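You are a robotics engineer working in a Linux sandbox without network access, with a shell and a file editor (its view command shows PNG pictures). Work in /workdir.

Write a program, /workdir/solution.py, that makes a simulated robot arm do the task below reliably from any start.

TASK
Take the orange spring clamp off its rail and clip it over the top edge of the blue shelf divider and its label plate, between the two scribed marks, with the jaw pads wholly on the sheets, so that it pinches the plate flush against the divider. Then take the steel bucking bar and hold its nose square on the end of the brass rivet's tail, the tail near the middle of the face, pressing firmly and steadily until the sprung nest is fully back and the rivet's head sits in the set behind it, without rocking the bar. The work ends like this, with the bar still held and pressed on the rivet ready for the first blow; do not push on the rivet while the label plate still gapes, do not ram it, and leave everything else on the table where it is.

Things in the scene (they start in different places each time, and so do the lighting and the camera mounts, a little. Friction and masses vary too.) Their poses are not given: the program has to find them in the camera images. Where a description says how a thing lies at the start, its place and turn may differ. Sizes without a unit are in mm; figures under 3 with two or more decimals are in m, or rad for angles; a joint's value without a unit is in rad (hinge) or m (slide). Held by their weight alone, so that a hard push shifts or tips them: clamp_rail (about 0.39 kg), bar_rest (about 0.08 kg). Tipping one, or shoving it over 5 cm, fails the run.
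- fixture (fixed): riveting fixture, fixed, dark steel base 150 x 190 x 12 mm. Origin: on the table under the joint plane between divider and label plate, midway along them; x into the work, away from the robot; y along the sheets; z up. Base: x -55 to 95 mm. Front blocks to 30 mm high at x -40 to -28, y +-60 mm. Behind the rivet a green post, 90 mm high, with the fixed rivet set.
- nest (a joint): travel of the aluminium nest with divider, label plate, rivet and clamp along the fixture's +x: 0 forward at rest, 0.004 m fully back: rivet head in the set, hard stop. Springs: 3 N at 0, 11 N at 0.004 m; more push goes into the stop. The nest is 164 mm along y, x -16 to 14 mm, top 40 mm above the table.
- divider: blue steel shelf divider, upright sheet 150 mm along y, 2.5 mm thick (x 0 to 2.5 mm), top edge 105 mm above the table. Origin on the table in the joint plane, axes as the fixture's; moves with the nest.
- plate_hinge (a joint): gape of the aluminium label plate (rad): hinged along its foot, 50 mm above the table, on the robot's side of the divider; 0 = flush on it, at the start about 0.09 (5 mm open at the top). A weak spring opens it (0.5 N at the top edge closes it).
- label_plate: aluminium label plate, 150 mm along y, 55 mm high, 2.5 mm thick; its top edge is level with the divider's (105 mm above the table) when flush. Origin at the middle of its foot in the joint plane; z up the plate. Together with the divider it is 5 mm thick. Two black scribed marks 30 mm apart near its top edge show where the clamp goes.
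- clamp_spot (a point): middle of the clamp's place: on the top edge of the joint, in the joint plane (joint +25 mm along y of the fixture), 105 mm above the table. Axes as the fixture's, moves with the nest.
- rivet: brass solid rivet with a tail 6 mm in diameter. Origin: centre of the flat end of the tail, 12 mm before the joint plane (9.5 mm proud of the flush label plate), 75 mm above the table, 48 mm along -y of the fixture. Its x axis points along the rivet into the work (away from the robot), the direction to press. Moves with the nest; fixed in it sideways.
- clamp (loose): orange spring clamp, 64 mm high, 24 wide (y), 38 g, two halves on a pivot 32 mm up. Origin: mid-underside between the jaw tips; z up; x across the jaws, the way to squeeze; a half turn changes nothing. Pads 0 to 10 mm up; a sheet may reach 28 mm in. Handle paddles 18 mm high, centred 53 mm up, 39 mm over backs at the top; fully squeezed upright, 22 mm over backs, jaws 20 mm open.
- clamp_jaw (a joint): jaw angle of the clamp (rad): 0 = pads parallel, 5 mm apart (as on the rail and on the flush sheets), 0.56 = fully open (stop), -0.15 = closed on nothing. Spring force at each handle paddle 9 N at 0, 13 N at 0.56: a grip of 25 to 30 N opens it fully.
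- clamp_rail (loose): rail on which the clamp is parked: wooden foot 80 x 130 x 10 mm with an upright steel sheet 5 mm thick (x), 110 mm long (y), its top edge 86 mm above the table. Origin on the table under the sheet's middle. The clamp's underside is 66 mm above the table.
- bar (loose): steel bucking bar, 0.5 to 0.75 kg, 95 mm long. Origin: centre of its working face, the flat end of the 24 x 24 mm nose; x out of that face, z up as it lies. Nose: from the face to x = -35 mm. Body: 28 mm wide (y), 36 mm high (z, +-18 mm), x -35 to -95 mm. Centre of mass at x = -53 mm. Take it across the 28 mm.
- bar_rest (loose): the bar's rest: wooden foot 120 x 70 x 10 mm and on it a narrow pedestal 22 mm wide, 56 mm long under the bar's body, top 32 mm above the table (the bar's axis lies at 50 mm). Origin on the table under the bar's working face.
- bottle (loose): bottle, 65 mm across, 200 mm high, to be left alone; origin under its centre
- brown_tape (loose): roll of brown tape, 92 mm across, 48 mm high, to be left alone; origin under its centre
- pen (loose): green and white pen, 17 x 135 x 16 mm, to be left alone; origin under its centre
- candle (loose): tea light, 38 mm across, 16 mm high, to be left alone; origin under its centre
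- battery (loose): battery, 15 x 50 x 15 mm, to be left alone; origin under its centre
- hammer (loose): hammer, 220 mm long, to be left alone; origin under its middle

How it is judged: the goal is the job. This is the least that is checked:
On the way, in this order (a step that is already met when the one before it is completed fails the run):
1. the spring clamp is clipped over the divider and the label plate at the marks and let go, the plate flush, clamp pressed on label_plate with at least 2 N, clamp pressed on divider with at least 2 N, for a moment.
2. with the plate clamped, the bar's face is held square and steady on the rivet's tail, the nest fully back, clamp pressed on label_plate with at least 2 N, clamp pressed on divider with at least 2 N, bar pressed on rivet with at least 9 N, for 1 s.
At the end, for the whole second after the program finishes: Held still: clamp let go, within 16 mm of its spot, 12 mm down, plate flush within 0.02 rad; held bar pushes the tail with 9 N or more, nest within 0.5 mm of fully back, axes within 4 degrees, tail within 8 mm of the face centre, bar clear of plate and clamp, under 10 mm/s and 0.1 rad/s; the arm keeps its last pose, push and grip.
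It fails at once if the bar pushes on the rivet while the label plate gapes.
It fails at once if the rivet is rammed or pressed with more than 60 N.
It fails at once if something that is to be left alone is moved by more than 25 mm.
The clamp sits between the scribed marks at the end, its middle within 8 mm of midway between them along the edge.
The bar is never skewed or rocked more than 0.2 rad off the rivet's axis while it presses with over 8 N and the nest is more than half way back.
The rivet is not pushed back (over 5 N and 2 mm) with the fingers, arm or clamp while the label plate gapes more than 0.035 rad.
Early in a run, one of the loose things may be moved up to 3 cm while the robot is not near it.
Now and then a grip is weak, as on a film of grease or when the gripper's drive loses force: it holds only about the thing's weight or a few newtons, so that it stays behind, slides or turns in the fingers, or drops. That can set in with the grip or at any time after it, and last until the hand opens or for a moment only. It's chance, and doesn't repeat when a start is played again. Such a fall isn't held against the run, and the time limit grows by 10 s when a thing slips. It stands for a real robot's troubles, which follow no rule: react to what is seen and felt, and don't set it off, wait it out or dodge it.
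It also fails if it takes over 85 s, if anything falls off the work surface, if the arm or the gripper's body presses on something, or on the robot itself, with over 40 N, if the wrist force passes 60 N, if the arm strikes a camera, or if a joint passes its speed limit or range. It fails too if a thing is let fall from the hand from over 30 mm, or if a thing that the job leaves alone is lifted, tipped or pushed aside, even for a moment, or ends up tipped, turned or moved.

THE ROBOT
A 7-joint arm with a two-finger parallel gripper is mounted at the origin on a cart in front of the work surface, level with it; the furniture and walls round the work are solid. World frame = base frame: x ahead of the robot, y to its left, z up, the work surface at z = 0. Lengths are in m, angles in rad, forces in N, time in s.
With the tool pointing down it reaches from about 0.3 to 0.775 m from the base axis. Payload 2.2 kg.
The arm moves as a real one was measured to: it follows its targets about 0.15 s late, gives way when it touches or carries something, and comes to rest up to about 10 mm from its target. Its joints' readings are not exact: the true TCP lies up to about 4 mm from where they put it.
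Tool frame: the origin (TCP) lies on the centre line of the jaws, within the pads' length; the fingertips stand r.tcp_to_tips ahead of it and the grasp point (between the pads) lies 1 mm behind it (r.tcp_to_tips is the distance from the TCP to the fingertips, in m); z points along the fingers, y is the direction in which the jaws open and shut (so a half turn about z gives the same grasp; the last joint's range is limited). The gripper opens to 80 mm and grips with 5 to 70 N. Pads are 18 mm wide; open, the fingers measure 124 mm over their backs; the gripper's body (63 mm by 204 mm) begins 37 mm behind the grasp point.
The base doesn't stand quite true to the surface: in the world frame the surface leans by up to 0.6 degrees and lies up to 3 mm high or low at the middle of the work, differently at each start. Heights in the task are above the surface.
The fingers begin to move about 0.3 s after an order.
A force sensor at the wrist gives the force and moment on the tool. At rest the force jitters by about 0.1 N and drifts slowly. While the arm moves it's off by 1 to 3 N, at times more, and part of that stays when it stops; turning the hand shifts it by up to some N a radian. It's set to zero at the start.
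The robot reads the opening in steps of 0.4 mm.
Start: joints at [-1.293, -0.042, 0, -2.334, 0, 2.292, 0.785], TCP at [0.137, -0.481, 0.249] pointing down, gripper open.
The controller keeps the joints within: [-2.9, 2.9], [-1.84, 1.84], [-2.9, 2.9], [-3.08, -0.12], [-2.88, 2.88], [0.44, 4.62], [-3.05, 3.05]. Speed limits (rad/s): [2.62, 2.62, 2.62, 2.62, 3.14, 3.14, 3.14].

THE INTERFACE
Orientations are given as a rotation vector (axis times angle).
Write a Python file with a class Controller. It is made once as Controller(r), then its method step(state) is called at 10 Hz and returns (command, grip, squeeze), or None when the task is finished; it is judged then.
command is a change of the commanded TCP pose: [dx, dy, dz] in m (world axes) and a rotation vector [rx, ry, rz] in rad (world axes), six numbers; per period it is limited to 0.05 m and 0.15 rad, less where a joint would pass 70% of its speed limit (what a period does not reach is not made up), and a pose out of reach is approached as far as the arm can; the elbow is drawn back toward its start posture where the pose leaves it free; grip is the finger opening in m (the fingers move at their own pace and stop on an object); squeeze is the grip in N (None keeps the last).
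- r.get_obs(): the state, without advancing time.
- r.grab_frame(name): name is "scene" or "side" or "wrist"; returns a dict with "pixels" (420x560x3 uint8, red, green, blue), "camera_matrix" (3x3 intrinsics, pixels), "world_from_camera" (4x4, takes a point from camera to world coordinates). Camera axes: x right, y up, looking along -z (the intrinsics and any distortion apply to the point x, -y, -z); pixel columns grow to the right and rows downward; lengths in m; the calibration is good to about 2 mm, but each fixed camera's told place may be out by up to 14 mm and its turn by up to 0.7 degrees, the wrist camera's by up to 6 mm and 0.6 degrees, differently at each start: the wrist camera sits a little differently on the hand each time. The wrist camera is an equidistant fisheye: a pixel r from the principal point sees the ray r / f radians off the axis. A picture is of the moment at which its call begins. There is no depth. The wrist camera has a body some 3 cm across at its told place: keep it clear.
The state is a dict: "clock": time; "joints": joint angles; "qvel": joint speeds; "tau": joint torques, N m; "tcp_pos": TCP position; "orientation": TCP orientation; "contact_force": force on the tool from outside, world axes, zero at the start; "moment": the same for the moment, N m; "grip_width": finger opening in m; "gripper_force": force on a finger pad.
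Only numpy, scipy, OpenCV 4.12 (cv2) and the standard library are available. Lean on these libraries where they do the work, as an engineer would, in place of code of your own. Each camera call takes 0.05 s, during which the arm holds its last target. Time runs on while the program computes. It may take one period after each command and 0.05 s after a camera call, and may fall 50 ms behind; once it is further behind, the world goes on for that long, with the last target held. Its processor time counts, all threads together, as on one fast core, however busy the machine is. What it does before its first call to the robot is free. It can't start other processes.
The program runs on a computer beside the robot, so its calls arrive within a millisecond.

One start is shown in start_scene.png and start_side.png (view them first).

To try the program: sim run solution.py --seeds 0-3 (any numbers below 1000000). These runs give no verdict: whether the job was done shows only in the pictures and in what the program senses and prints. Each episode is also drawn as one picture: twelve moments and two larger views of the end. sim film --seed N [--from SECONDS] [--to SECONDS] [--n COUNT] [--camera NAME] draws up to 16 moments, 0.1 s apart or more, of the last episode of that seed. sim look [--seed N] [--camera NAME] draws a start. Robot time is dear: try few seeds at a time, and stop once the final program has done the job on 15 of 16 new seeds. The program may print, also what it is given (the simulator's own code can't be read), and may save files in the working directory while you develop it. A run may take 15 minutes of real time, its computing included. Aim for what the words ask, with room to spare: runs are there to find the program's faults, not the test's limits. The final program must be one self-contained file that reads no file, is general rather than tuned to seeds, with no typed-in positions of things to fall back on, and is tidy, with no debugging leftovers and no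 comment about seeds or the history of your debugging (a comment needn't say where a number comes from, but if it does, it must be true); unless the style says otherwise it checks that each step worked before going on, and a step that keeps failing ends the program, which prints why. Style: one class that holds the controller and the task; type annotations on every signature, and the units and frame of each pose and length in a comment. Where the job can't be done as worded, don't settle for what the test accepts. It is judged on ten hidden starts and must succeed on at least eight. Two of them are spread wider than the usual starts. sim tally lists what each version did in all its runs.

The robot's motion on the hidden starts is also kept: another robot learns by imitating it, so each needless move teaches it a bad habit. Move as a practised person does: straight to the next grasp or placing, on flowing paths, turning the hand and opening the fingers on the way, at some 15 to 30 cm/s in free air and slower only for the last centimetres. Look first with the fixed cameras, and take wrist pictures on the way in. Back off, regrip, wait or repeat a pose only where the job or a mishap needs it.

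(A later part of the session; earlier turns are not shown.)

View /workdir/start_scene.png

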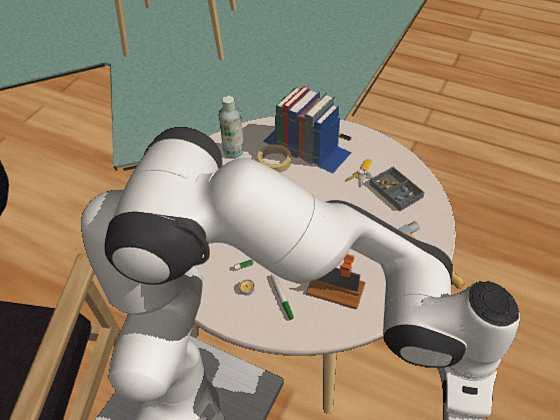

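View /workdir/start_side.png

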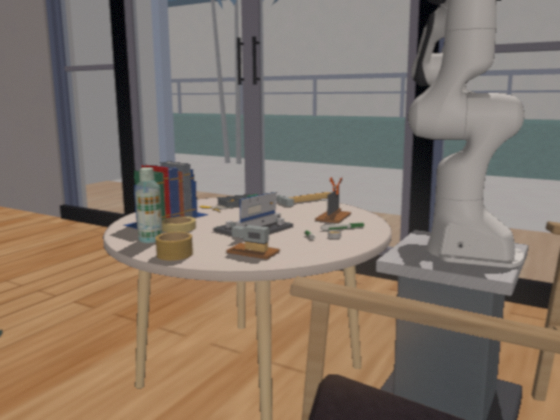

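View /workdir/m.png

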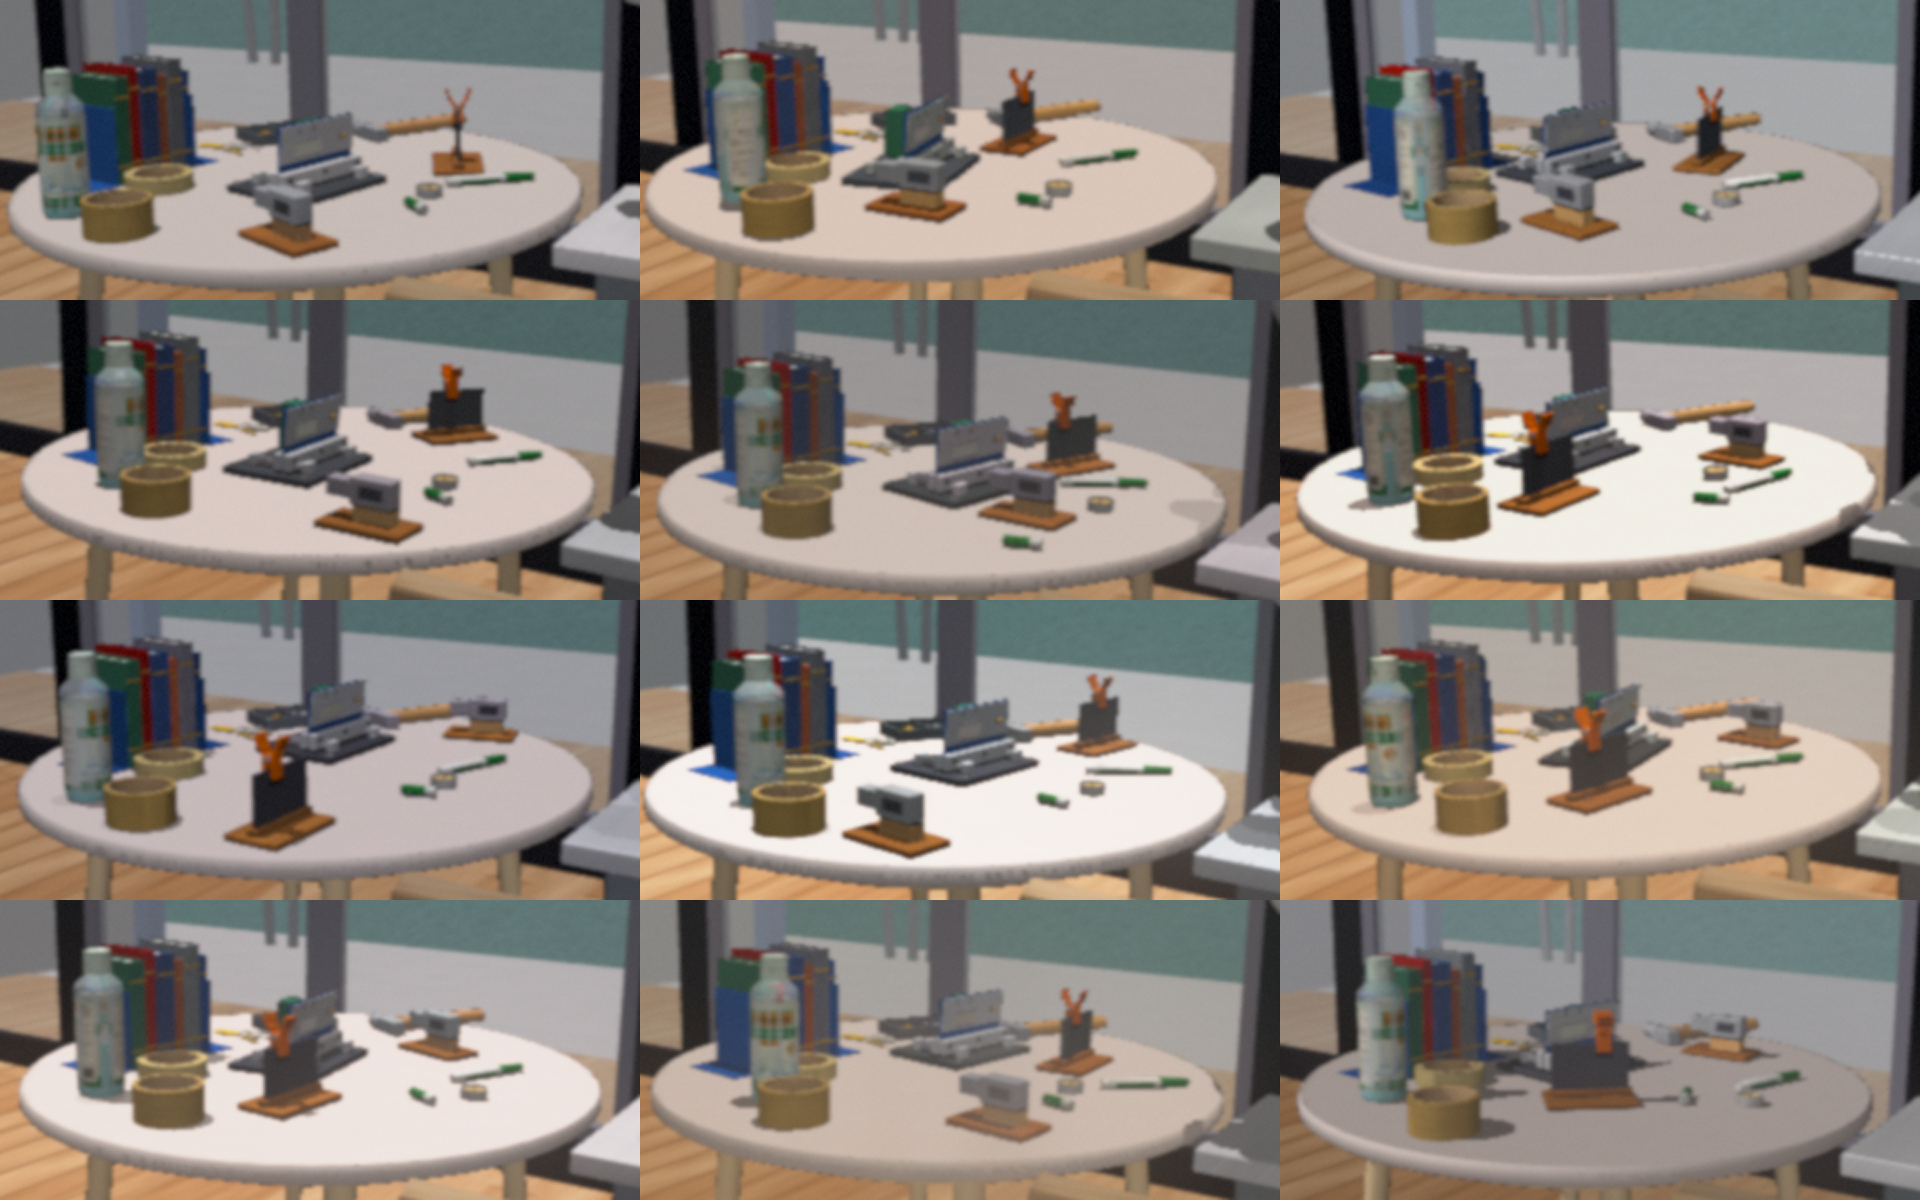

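```bash
cd /workdir; cat > lib.py <<'E'
import pickle,glob,cv2,numpy as np
from scipy.spatial.transform import Rotation as Ro
np.set_printoptions(precision=4,suppress=True,linewidth=180)
def ray(F,uv,fish):
    K=F['camera_matrix'];T=F['world_from_camera']
    x=(np.array(uv,float)-K[:2,2])/K[0,0]
    if fish:
        r=np.linalg.norm(x); d=np.r_[x/r*np.sin(r),np.cos(r)]
    else: d=np.r_[x,1]
    return T[:3,3],T[:3,:3]@(d*[1,-1,-1])
def hit(F,uv,z,fish=True):
    o,d=ray(F,uv,fish); return o+d*(z-o[2])/d[2]
E
python3 -c "
from lib import *
f=sorted(glob.glob('d/ex1*'))[1]
log,fr=pickle.load(open(f,'rb'))
W=[x[2] for x in fr if x[0]=='wrist']
print('base',hit(W[12],(83,104),.012),hit(W[12],(273,135),.012))
print('rail',[hit(W[6],p,.01) for p in [(118,109),(240,33),(282,105),(165,170)]], hit(W[6],(158,124),.105))
print('rest',[hit(W[18],p,.01) for p in [(80,67),(147,84),(117,202)]],hit(W[18],(66,160),.068))
S=[x[2] for x in fr if x[0]=='scene'][-1]
print(hit(S,(319,235),.0,0),hit(S,(198,168),0,0),hit(S,(226,135),0,0),hit(S,(293,156),0,0))
"
```

```text
base [0.5067 0.179  0.012 ] [ 0.4701 -0.0116  0.012 ]
rail [array([ 0.4138, -0.0665,  0.01  ]), array([ 0.4768, -0.1871,  0.01  ]), array([ 0.4098, -0.2239,  0.01  ]), array([ 0.3509, -0.11  ,  0.01  ])] [ 0.4076 -0.1379  0.105 ]
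rest [array([0.5049, 0.3159, 0.01  ]), array([0.4826, 0.2475, 0.01  ]), array([0.3701, 0.29  , 0.01  ])] [0.4291 0.3044 0.068 ]
[ 0.5275 -0.0904  0.    ] [0.617 0.342 0.   ] [0.7809 0.3387 0.    ] [0.7776 0.1033 0.    ]
```

```bash
cd /workdir; cat > ex2.py <<'E'
import numpy as np, pickle, cv2, time, os
from scipy.spatial.transform import Rotation as Ro
np.set_printoptions(precision=4,suppress=True,linewidth=160)
def D(y): return Ro.from_rotvec([0,0,y])*Ro.from_rotvec([np.pi,0,0])
class Controller:
    def __init__(s,r):
        s.r=r; s.g=s.run(); s.log=[]; s.fr=[]; s.w=0.08; s.ip=np.zeros(3); s.ir=np.zeros(3)
    def step(s,st):
        s.st=st
        o=next(s.g,None)
        s.log.append((st,s.p.copy(),s.R.as_rotvec(),o))
        return o
    def snap(s,n):
        o=s.r.get_obs(); f=s.r.grab_frame(n); s.fr.append((n,o,f)); return f
    def go(s,p,R,T,hold=8):
        p=np.array(p);p0,R0=s.p.copy(),s.R
        rv=(R*R0.inv()).as_rotvec(); n=int(T*10)
        for i in range(1,n+1):
            u=i/n; u=u*u*(3-2*u)
            pn=p0+(p-p0)*u; Rn=Ro.from_rotvec(rv*u)*R0
            c=np.r_[pn-s.p,(Rn*s.R.inv()).as_rotvec()]; s.p,s.R=pn,Rn
            if i%4==0: s.snap('wrist')
            yield c,s.w,None
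        for i in range(hold):
            e=np.r_[s.p-s.st['tcp_pos'],(s.R*Ro.from_rotvec(s.st['orientation']).inv()).as_rotvec()]
            if hold>8: print(i,e*1000)
            yield e*(0.3 if i>2 else 0),s.w,None
        s.snap('wrist'); print(len(s.fr)-1,s.st['joints'])
    def run(s):
        for n in ('scene','side','wrist'): s.snap(n)
        s.p=np.array(s.st['tcp_pos']); s.R=Ro.from_rotvec(s.st['orientation'])
        y=0.48-np.pi/2
        yield from s.go([.405,-.135,.22],D(y),2.0,14)
        yield from s.go([.405,-.135,.15],D(y),1.0,14)
        yield from s.go([.405,-.135,.22],D(y),.6,0)
        y=-0.19-np.pi/2
        s.w=0.022
        yield from s.go([.547,.098,.22],D(y),1.6)
        yield from s.go([.547,.098,.15],D(y),1.0,14)
        s.w=0.05
        yield from s.go([.547,.098,.22],D(y),.6,0)
        yield from s.go([.429,.27,.17],D(-.34),2.0)
        yield from s.go([.429,.27,.10],D(-.34),1.0)
        s.w=0.028
        yield from s.go([.429,.27,.15],D(-.34),.6,0)
        yield from s.go([.43,.046,.13],D(-.19),1.6)
        yield from s.go([.445,.043,.08],D(-.19),1.0)
        pickle.dump((s.log,s.fr),open(f'd/ex2.pkl','wb'))
E
time sim run ex2.py --seeds 0
```

```text
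seed 0: ran (24.65 s)
  peaks (forces smoothed over 0.04 s; joint_speed as a share of its limit): {'wrist_N': 2.4, 'joint_speed': 0.37}
  printed:
    0 [  9.7155   1.379   -2.6107   4.7114 -14.086  -13.2388]
    1 [  7.3922  -0.5386  -1.6654   1.5437 -14.2695 -12.1642]
    2 [  6.5413  -0.6586  -1.1556  -1.4904 -14.212  -10.2712]
    3 [  6.404   -0.32    -1.1269  -4.447  -13.246   -8.2995]
    4 [  6.3033  -0.4204  -1.336   -7.0759 -11.7978  -6.7718]
    5 [ 5.4628 -0.8372 -1.5922 -8.2106 -8.4264 -4.7323]
    6 [ 3.918  -1.1218 -1.5732 -6.9355 -4.3987 -2.8882]
    7 [ 2.2438 -1.1472 -1.1313 -4.9578 -1.3835 -1.2823]
    8 [ 0.8173 -0.8627 -0.4383 -3.2278  0.3114  0.0699]
    9 [-0.2122 -0.4216  0.2417 -2.0246  0.8575  1.0281]
    10 [-0.8289 -0.0075  0.6973 -1.3211  0.7251  1.52  ]
    11 [-1.0611  0.2751  0.8619 -0.9257  0.2882  1.668 ]
    12 [-1.1045  0.3846  0.7245 -0.4841  0.3149  1.427 ]
    13 [-1.155   0.3766  0.4846 -0.1647  0.6619  0.9976]
    8 [-0.5919 -0.2006  0.2752 -2.5949  0.0809  2.401   1.4951]
    0 [-1.7715  0.6533 -5.5584 -4.0465 -7.6724  0.5583]
    1 [-1.9912  0.6853 -1.6112 -4.1121 -7.7565  0.6328]
    2 [-2.216   0.7467  0.0748 -4.1111 -7.3343  0.7487]
    3 [-2.4267  0.7759  0.0852 -3.7731 -6.4459  0.7625]
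    4 [-2.5375  0.7078  0.0475 -3.6832 -6.0614  0.6696]
    5 [-2.6381  0.7015  0.0043 -3.4871 -5.6416  0.581 ]
    6 [-2.6109  0.7228  0.1003 -3.0912 -4.9041  0.4791]
    7 [-2.1857  0.6051  0.5981 -2.6371 -4.1521  0.288 ]
    8 [-1.6128  0.4552  1.2305 -2.1275 -3.3385  0.1725]
    9 [-1.1768  0.3271  1.7444 -1.6379 -2.4557  0.0574]
    10 [-0.9342  0.2356  2.0623 -1.2726 -1.725  -0.0738]
    11 [-0.9082  0.219   2.1513 -1.0208 -1.1057 -0.1269]
    12 [-0.953   0.2187  2.1384 -0.9398 -0.8146 -0.1496]
    13 [-0.9695  0.2466  2.1216 -0.9404 -0.7247 -0.1042]
    11 [-0.4496 -0.0186  0.1287 -2.6364  0.0061  2.617   1.5498]
    13 [-0.4239 -0.1662  0.1048 -2.6215  0.006   2.4968  1.55  ]
    18 [-0.044   0.1545  0.2257 -2.1698 -0.0734  2.3226  2.7736]
    0 [  1.1526   0.8816  -5.4436  11.7177 -41.1549   1.6466]
    1 [  1.0481   0.8307  -1.9409  11.9318 -40.8493   1.537 ]
    2 [  0.7959   0.853   -0.6598  12.7713 -39.9835   1.3341]
    3 [  0.5799   0.9113  -0.647   13.8918 -38.8543   1.124 ]
    4 [  0.44     0.9702  -0.5998  15.0183 -38.0718   0.8954]
    5 [ -0.5459   0.8153  -0.7092  14.8377 -32.3307   0.6722]
    6 [ -1.446    0.5448  -0.1024  13.3253 -23.1162   0.5302]
    7 [ -1.7937   0.189    1.1182  10.2933 -14.0072   1.9131]
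    8 [-1.9076 -0.1788  2.3382  6.6601 -6.3952  4.4521]
    9 [-2.0182 -0.4787  3.1764  3.3933 -0.8496  7.3252]
    10 [-2.1822 -0.6946  3.5726  0.9559  2.4553 10.0553]
    11 [-2.3348 -0.7747  3.5865 -0.4824  3.754  12.1121]
    12 [-2.3292 -0.7407  2.9999 -1.3925  4.4314 11.7332]
    13 [-2.1636 -0.5877  1.8966 -2.0685  5.7623  9.5641]
    21 [ 0.0728  0.2859  0.104  -2.199  -0.0464  2.4903  2.7621]
    23 [ 0.086   0.1641  0.0919 -2.1961 -0.0271  2.4016  2.7442]
    29 [ 0.3754  0.115   0.1851 -2.373  -0.0094  2.4852  1.6903]
    32 [ 0.4797  0.2793  0.0775 -2.383  -0.039   2.6709  1.7114]
    34 [ 0.4943  0.2186  0.0651 -2.3625 -0.0421  2.6117  1.7193]
    39 [ 0.2209  0.0479 -0.1131 -2.6222  0.0096  2.6726  1.0773]
    42 [ 0.1656  0.211  -0.0617 -2.578   0.0568  2.7918  1.0236]
seed 0 drawn, picture: /workdir/pics/film_3_0.png
1 run

real	1m28.788s
user	0m0.074s
sys	0m0.053s
```

```bash
cd /workdir; python3 -c "
from lib import *
log,fr=pickle.load(open('d/ex2.pkl','rb'))
for k,ids in enumerate([(8,11,18,21),(29,32,39,42)]):
  I=[cv2.resize(fr[i][2]['pixels'],None,fx=1.75,fy=1.75,interpolation=cv2.INTER_CUBIC) for i in ids]
  cv2.imwrite(f'm{k}.png',np.vstack([np.hstack(I[:2]),np.hstack(I[2:])])[...,::-1])
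"
```

View /workdir/m0.png

View /workdir/m1.png

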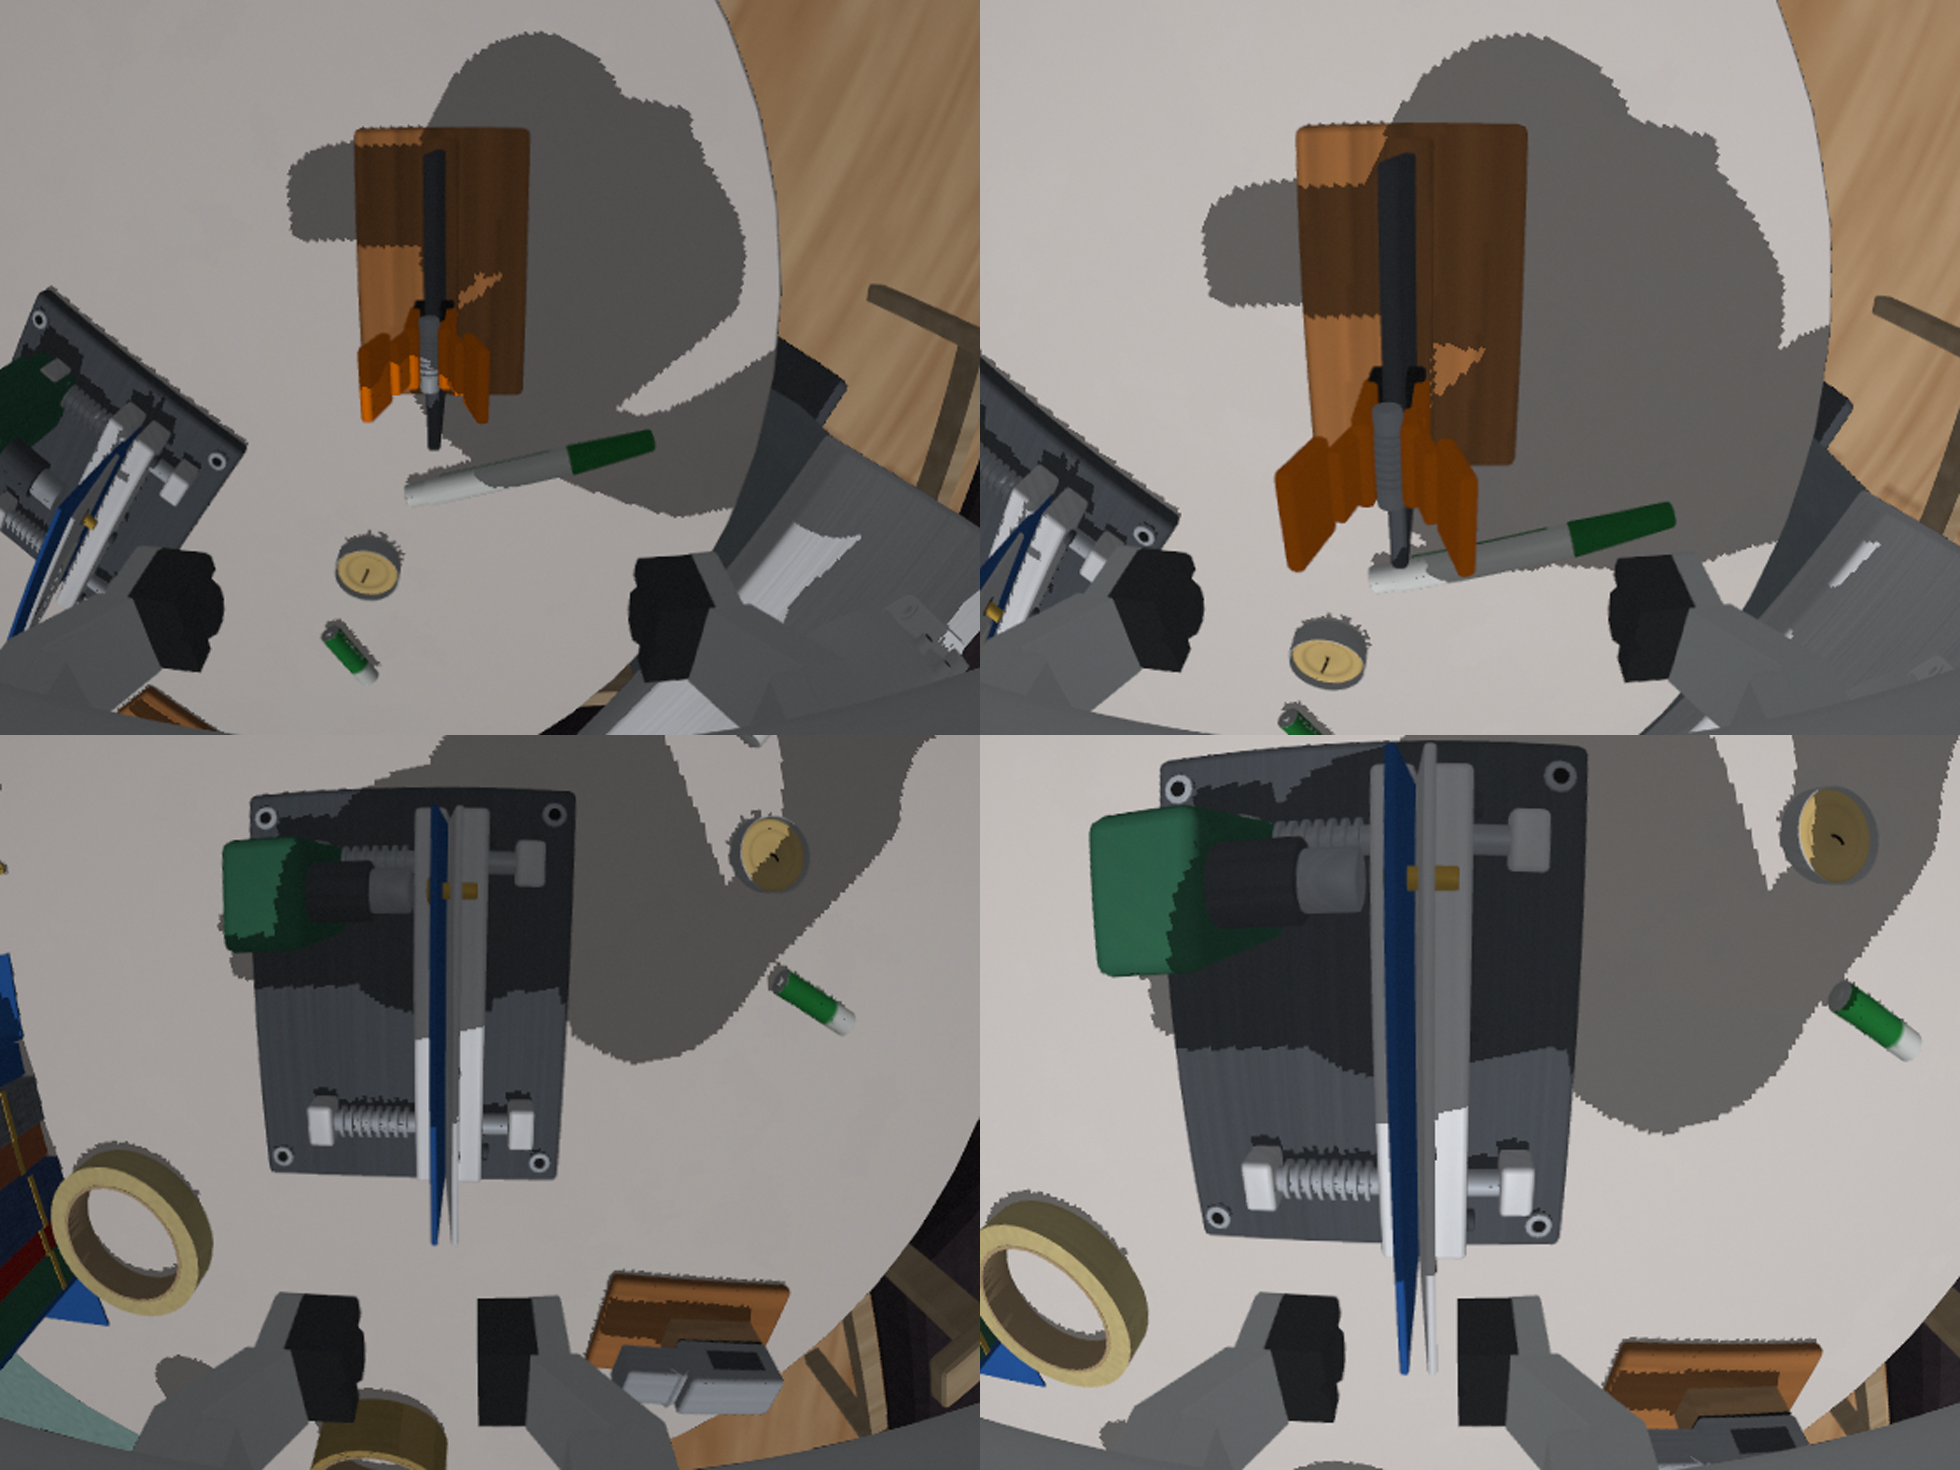

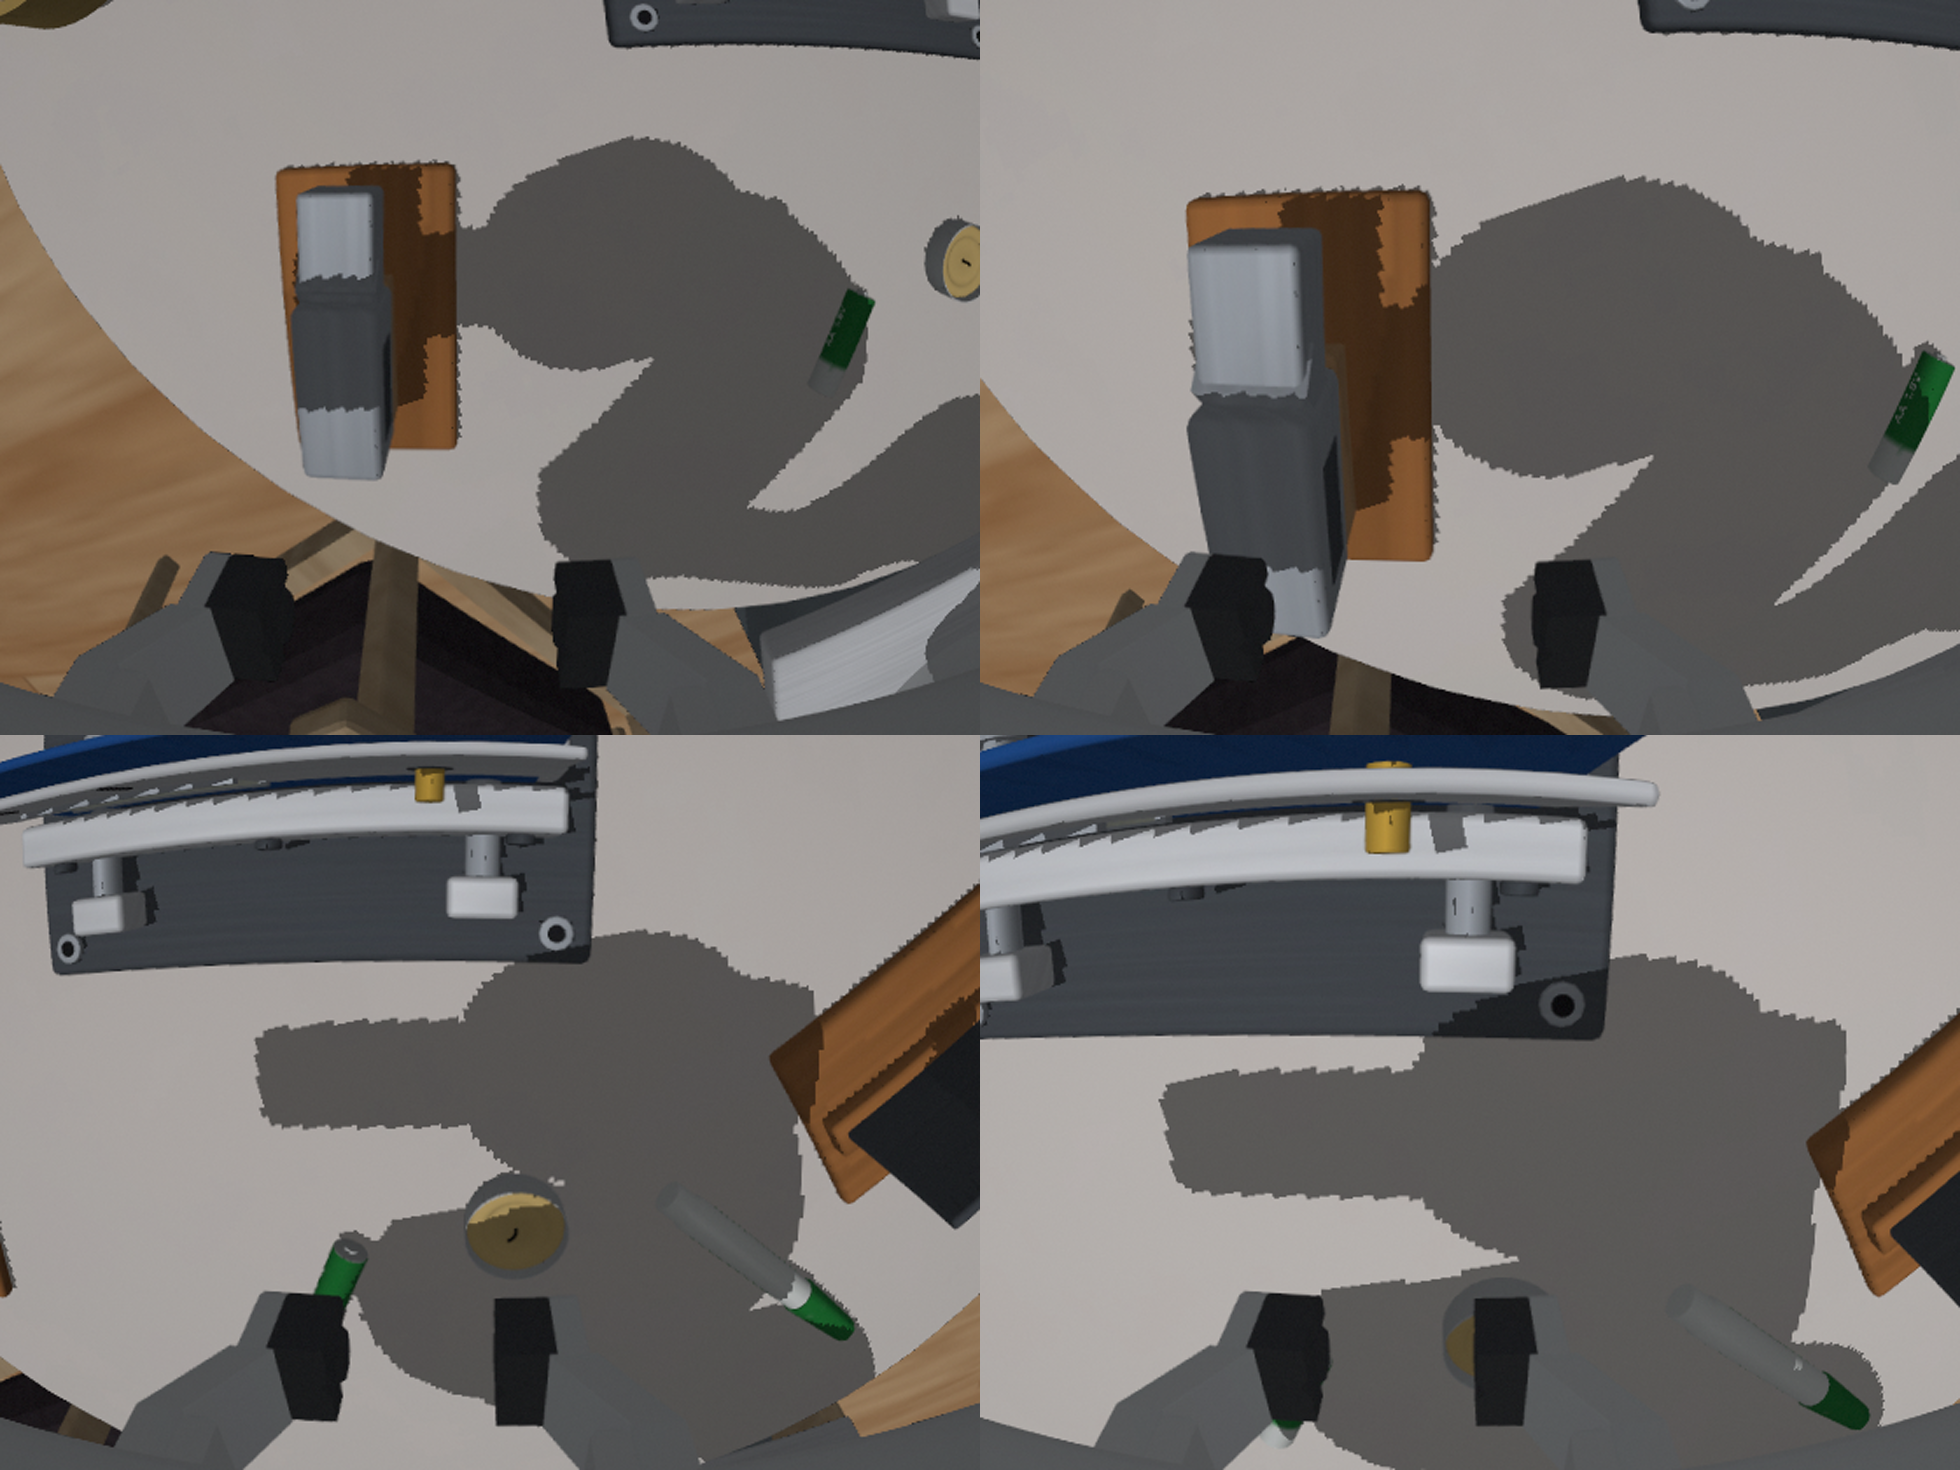

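```bash
cd /workdir; cat >> lib.py <<'E'
def zoom(im,x0,y0,w,h,k,gain=1.,step=10):
    z=cv2.resize(im[y0:y0+h,x0:x0+w],None,fx=k,fy=k,interpolation=cv2.INTER_CUBIC)
    z=(255*np.clip(z/255.*gain,0,1)**0.7).astype(np.uint8)[...,::-1].copy()
    for x in range(-(-x0//step)*step,x0+w,step):
        X=int((x-x0+.5)*k); cv2.line(z,(X,0),(X,8),(0,255,255)); cv2.putText(z,str(x),(X-12,20),0,.35,(0,255,255))
    for y in range(-(-y0//step)*step,y0+h,step):
        Y=int((y-y0+.5)*k); cv2.line(z,(0,Y),(8,Y),(0,255,255)); cv2.putText(z,str(y),(10,Y+4),0,.35,(0,255,255))
    return z
E
python3 -c "
from lib import *
log,fr=pickle.load(open('d/ex2.pkl','rb'))
P=lambda i:fr[i][2]['pixels']
a=np.hstack([zoom(P(11),50,300,100,100,6,1.5),zoom(P(11),340,300,100,100,6,1.5),zoom(P(11),160,200,140,140,6)[:600,:720]*0+zoom(P(11),160,200,144,140,5)[40:640]])
b=np.hstack([zoom(P(21),130,300,100,100,6,1.5),zoom(P(21),250,300,100,100,6,1.5),zoom(P(7),170,170,144,120,5)])
l2,f2=pickle.load(open(sorted(glob.glob('d/ex1*'))[0],'rb'));W=[x[2]['pixels'] for x in f2 if x[0]=='wrist']
l2,f2=pickle.load(open(sorted(glob.glob('d/ex1*'))[1],'rb'));W2=[x[2]['pixels'] for x in f2 if x[0]=='wrist']
c=np.hstack([zoom(W[12],420,0,100,100,6),zoom(W2[12],390,190,100,100,6),zoom(P(5),100,200,144,120,5)])
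cv2.imwrite('m.png',np.vstack([a,b,c]))
for (s,p,R,o) in log[:36]: print(round(s['clock'],2),s['tcp_pos'],p,s['qvel'])
for n,i,uv in [('clamp',11,(180,290)),('clampR',11,(275,290)),('wood',11,(195,150)),('woodsh',11,(280,150)),('table',11,(100,50)),('tablesh',11,(380,150)),('sheet',11,(238,150)),('bar',32,(150,170)),('barsh',32,(150,270)),('base',21,(180,200)),('basesh',21,(180,150)),('blue',21,(240,150)),('post',21,(90,80)),('brass',42,(232,55)),('pad',21,(290,340)),('finger',21,(330,390)),('floor',11,(520,50))]:
  q=P(i)[uv[1]-2:uv[1]+3,uv[0]-2:uv[0]+3].reshape(-1,3); print(n,q.mean(0),q.std(0))
"
```

View /workdir/m.png

```text
0.0 [ 0.1368 -0.4796  0.2483] [ 0.1387 -0.4771  0.2481] [-0.0033 -0.0008 -0.0026  0.0002  0.0019  0.0054  0.0003]
0.25 [ 0.1368 -0.4797  0.2483] [ 0.1443 -0.47    0.2475] [ 0.0005  0.0027 -0.001   0.0024  0.0002 -0.0007 -0.0005]
0.35 [ 0.1371 -0.4793  0.248 ] [ 0.1531 -0.4587  0.2466] [ 0.0041  0.0007  0.0226 -0.0212 -0.0042 -0.0011 -0.0013]
0.45 [ 0.1402 -0.4764  0.2461] [ 0.1647 -0.4438  0.2454] [ 0.0563 -0.0025  0.0786 -0.074   0.0061 -0.001   0.0238]
0.6 [ 0.1525 -0.4653  0.2417] [ 0.1787 -0.4258  0.2439] [ 0.1123 -0.0929  0.1054 -0.145  -0.0004  0.0024  0.136 ]
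0.7 [ 0.1613 -0.4556  0.2406] [ 0.1947 -0.4052  0.2422] [ 0.1383 -0.1854  0.1437 -0.2357 -0.0024 -0.      0.1843]
0.8 [ 0.1735 -0.4407  0.2394] [ 0.2124 -0.3825  0.2403] [ 0.2136 -0.2678  0.2156 -0.3303  0.0056 -0.0006  0.2912]
0.9 [ 0.1899 -0.4204  0.2381] [ 0.2312 -0.3583  0.2383] [ 0.2847 -0.3189  0.27   -0.379   0.0651 -0.0009  0.3539]
1.05 [ 0.2149 -0.3876  0.2367] [ 0.2508 -0.3331  0.2363] [ 0.24   -0.2962  0.1916 -0.32    0.0432  0.0566  0.2954]
1.15 [ 0.2264 -0.3702  0.2362] [ 0.2709 -0.3073  0.2341] [ 0.2614 -0.2548  0.223  -0.3056  0.1443  0.0467  0.2746]
1.25 [ 0.2431 -0.3483  0.234 ] [ 0.2909 -0.2816  0.232 ] [ 0.3878 -0.2268  0.3356 -0.2956  0.1816  0.0675  0.4158]
1.35 [ 0.2647 -0.3216  0.2315] [ 0.3106 -0.2563  0.23  ] [ 0.4653 -0.1989  0.3863 -0.2571  0.1855  0.0715  0.5188]
1.5 [ 0.2933 -0.2832  0.229 ] [ 0.3294 -0.2321  0.228 ] [ 0.3243 -0.1497  0.2285 -0.1585  0.0767  0.0601  0.3878]
1.6 [ 0.3047 -0.2661  0.2284] [ 0.3471 -0.2094  0.2261] [ 0.3186 -0.0797  0.2236 -0.0944  0.1446  0.0539  0.3391]
1.7 [ 0.3204 -0.2453  0.227 ] [ 0.3631 -0.1889  0.2244] [ 0.4244  0.0028  0.3174 -0.0261  0.1416  0.0669  0.4853]
1.8 [ 0.3387 -0.2204  0.2259] [ 0.3771 -0.1708  0.2229] [ 0.4538 -0.0025  0.3264 -0.0011  0.0927  0.0658  0.5507]
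1.95 [ 0.3597 -0.188   0.2252] [ 0.3887 -0.1559  0.2217] [ 0.2674 -0.0019  0.1469  0.0024  0.001   0.0483  0.3521]
2.05 [ 0.3668 -0.1764  0.2251] [ 0.3975 -0.1447  0.2208] [ 0.2273  0.0173  0.1116  0.008  -0.0008  0.0741  0.2851]
2.15 [ 0.3753 -0.1636  0.2247] [ 0.4031 -0.1375  0.2202] [ 0.2811  0.0902  0.133   0.0686 -0.0006  0.0655  0.3411]
2.25 [ 0.3852 -0.1497  0.224 ] [ 0.405 -0.135  0.22 ] [0.2734 0.1323 0.0891 0.1067 0.0017 0.0441 0.3097]
2.4 [ 0.3953 -0.1364  0.2226] [ 0.405 -0.135  0.22 ] [ 0.0997  0.0991 -0.0019  0.0625  0.0027  0.0119  0.1095]
2.5 [ 0.3976 -0.1345  0.2217] [ 0.405 -0.135  0.22 ] [ 0.0297  0.0648 -0.0126  0.0386 -0.0013  0.0069  0.0401]
2.6 [ 0.3985 -0.1343  0.2212] [ 0.405 -0.135  0.22 ] [ 0.0768  0.0305 -0.0877  0.0153  0.      0.0018  0.0062]
2.7 [ 0.3986 -0.1347  0.2211] [ 0.405 -0.135  0.22 ] [ 0.1116  0.0085 -0.1266  0.0033  0.     -0.0012  0.0042]
2.8 [ 0.3987 -0.1346  0.2213] [ 0.405 -0.135  0.22 ] [ 0.1283  0.0031 -0.1283 -0.0001 -0.0031  0.0044  0.0202]
2.9 [ 0.3995 -0.1342  0.2216] [ 0.405 -0.135  0.22 ] [ 0.1299  0.0219 -0.1142  0.0057 -0.025   0.0482  0.0567]
3.0 [ 0.4011 -0.1339  0.2216] [ 0.405 -0.135  0.22 ] [ 0.1234  0.0405 -0.1067  0.0128 -0.0545  0.0641  0.0772]
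3.1 [ 0.4028 -0.1339  0.2211] [ 0.405 -0.135  0.22 ] [ 0.1156  0.0567 -0.1057  0.0179 -0.0663  0.0553  0.0781]
3.2 [ 0.4042 -0.1341  0.2204] [ 0.405 -0.135  0.22 ] [ 0.1066  0.0551 -0.1075  0.0224 -0.0702  0.0455  0.0666]
3.3 [ 0.4052 -0.1346  0.2198] [ 0.405 -0.135  0.22 ] [ 0.1042  0.0483 -0.1066  0.0178 -0.0607  0.0248  0.0504]
3.4 [ 0.4058 -0.135   0.2193] [ 0.405 -0.135  0.22 ] [ 0.1007  0.0292 -0.1032  0.0133 -0.052   0.0118  0.0386]
3.5 [ 0.4061 -0.1353  0.2191] [ 0.405 -0.135  0.22 ] [ 0.0984  0.012  -0.1063  0.005  -0.0383 -0.0002  0.0269]
3.6 [ 0.4061 -0.1354  0.2193] [ 0.405 -0.135  0.22 ] [ 0.1024 -0.0012 -0.1024  0.0018 -0.0333 -0.0008  0.0217]
3.7 [ 0.4062 -0.1354  0.2195] [ 0.405 -0.135  0.22 ] [ 0.0992 -0.0005 -0.0986 -0.0015 -0.0271 -0.0026  0.0178]
3.8 [ 0.4062 -0.1353  0.2197] [ 0.405 -0.135  0.218] [ 0.0939 -0.0014 -0.0923 -0.0001 -0.0267  0.0015  0.0139]
3.95 [ 0.4063 -0.1353  0.22  ] [ 0.405  -0.135   0.2127] [ 0.0645 -0.0001 -0.0658  0.0013 -0.0174  0.0016  0.0155]
clamp [101.36  48.64   3.36] [2.784  1.6942 2.1703]
clampR [106.28  51.6    4.08] [2.9735 1.2649 2.7556]
wood [68.64 45.24 26.6 ] [1.229  1.607  2.0785]
woodsh [76.64 50.44 29.36] [1.0538 1.1689 1.196 ]
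table [188.88 182.88 179.88] [0.5879 0.5154 0.5879]
tablesh [96.44 93.76 92.16] [0.898  0.7088 1.0072]
sheet [30.92 32.76 35.92] [2.5443 2.103  2.7989]
bar [143.8  148.68 156.36] [0.7483 0.6145 0.5571]
barsh [66.24 69.04 72.4 ] [0.9912 0.8709 0.9381]
base [69.72 73.76 79.16] [0.7222 0.8139 0.7838]
basesh [35.72 37.68 41.2 ] [1.3121 1.1906 1.3266]
blue [14.88 34.48 63.64] [1.796  1.0628 1.196 ]
post [44.24 92.52 70.68] [1.1758 0.8998 1.0852]
brass [177.92 142.88  59.  ] [4.621  3.6257 1.6248]
pad [28.08 29.16 31.8 ] [1.2624 1.12   1.2649]
finger [ 97.44  99.72 101.68] [0.5713 0.6013 0.4665]
floor [163.44 133.36 100.4 ] [1.3879 1.8736 2.1726]
```

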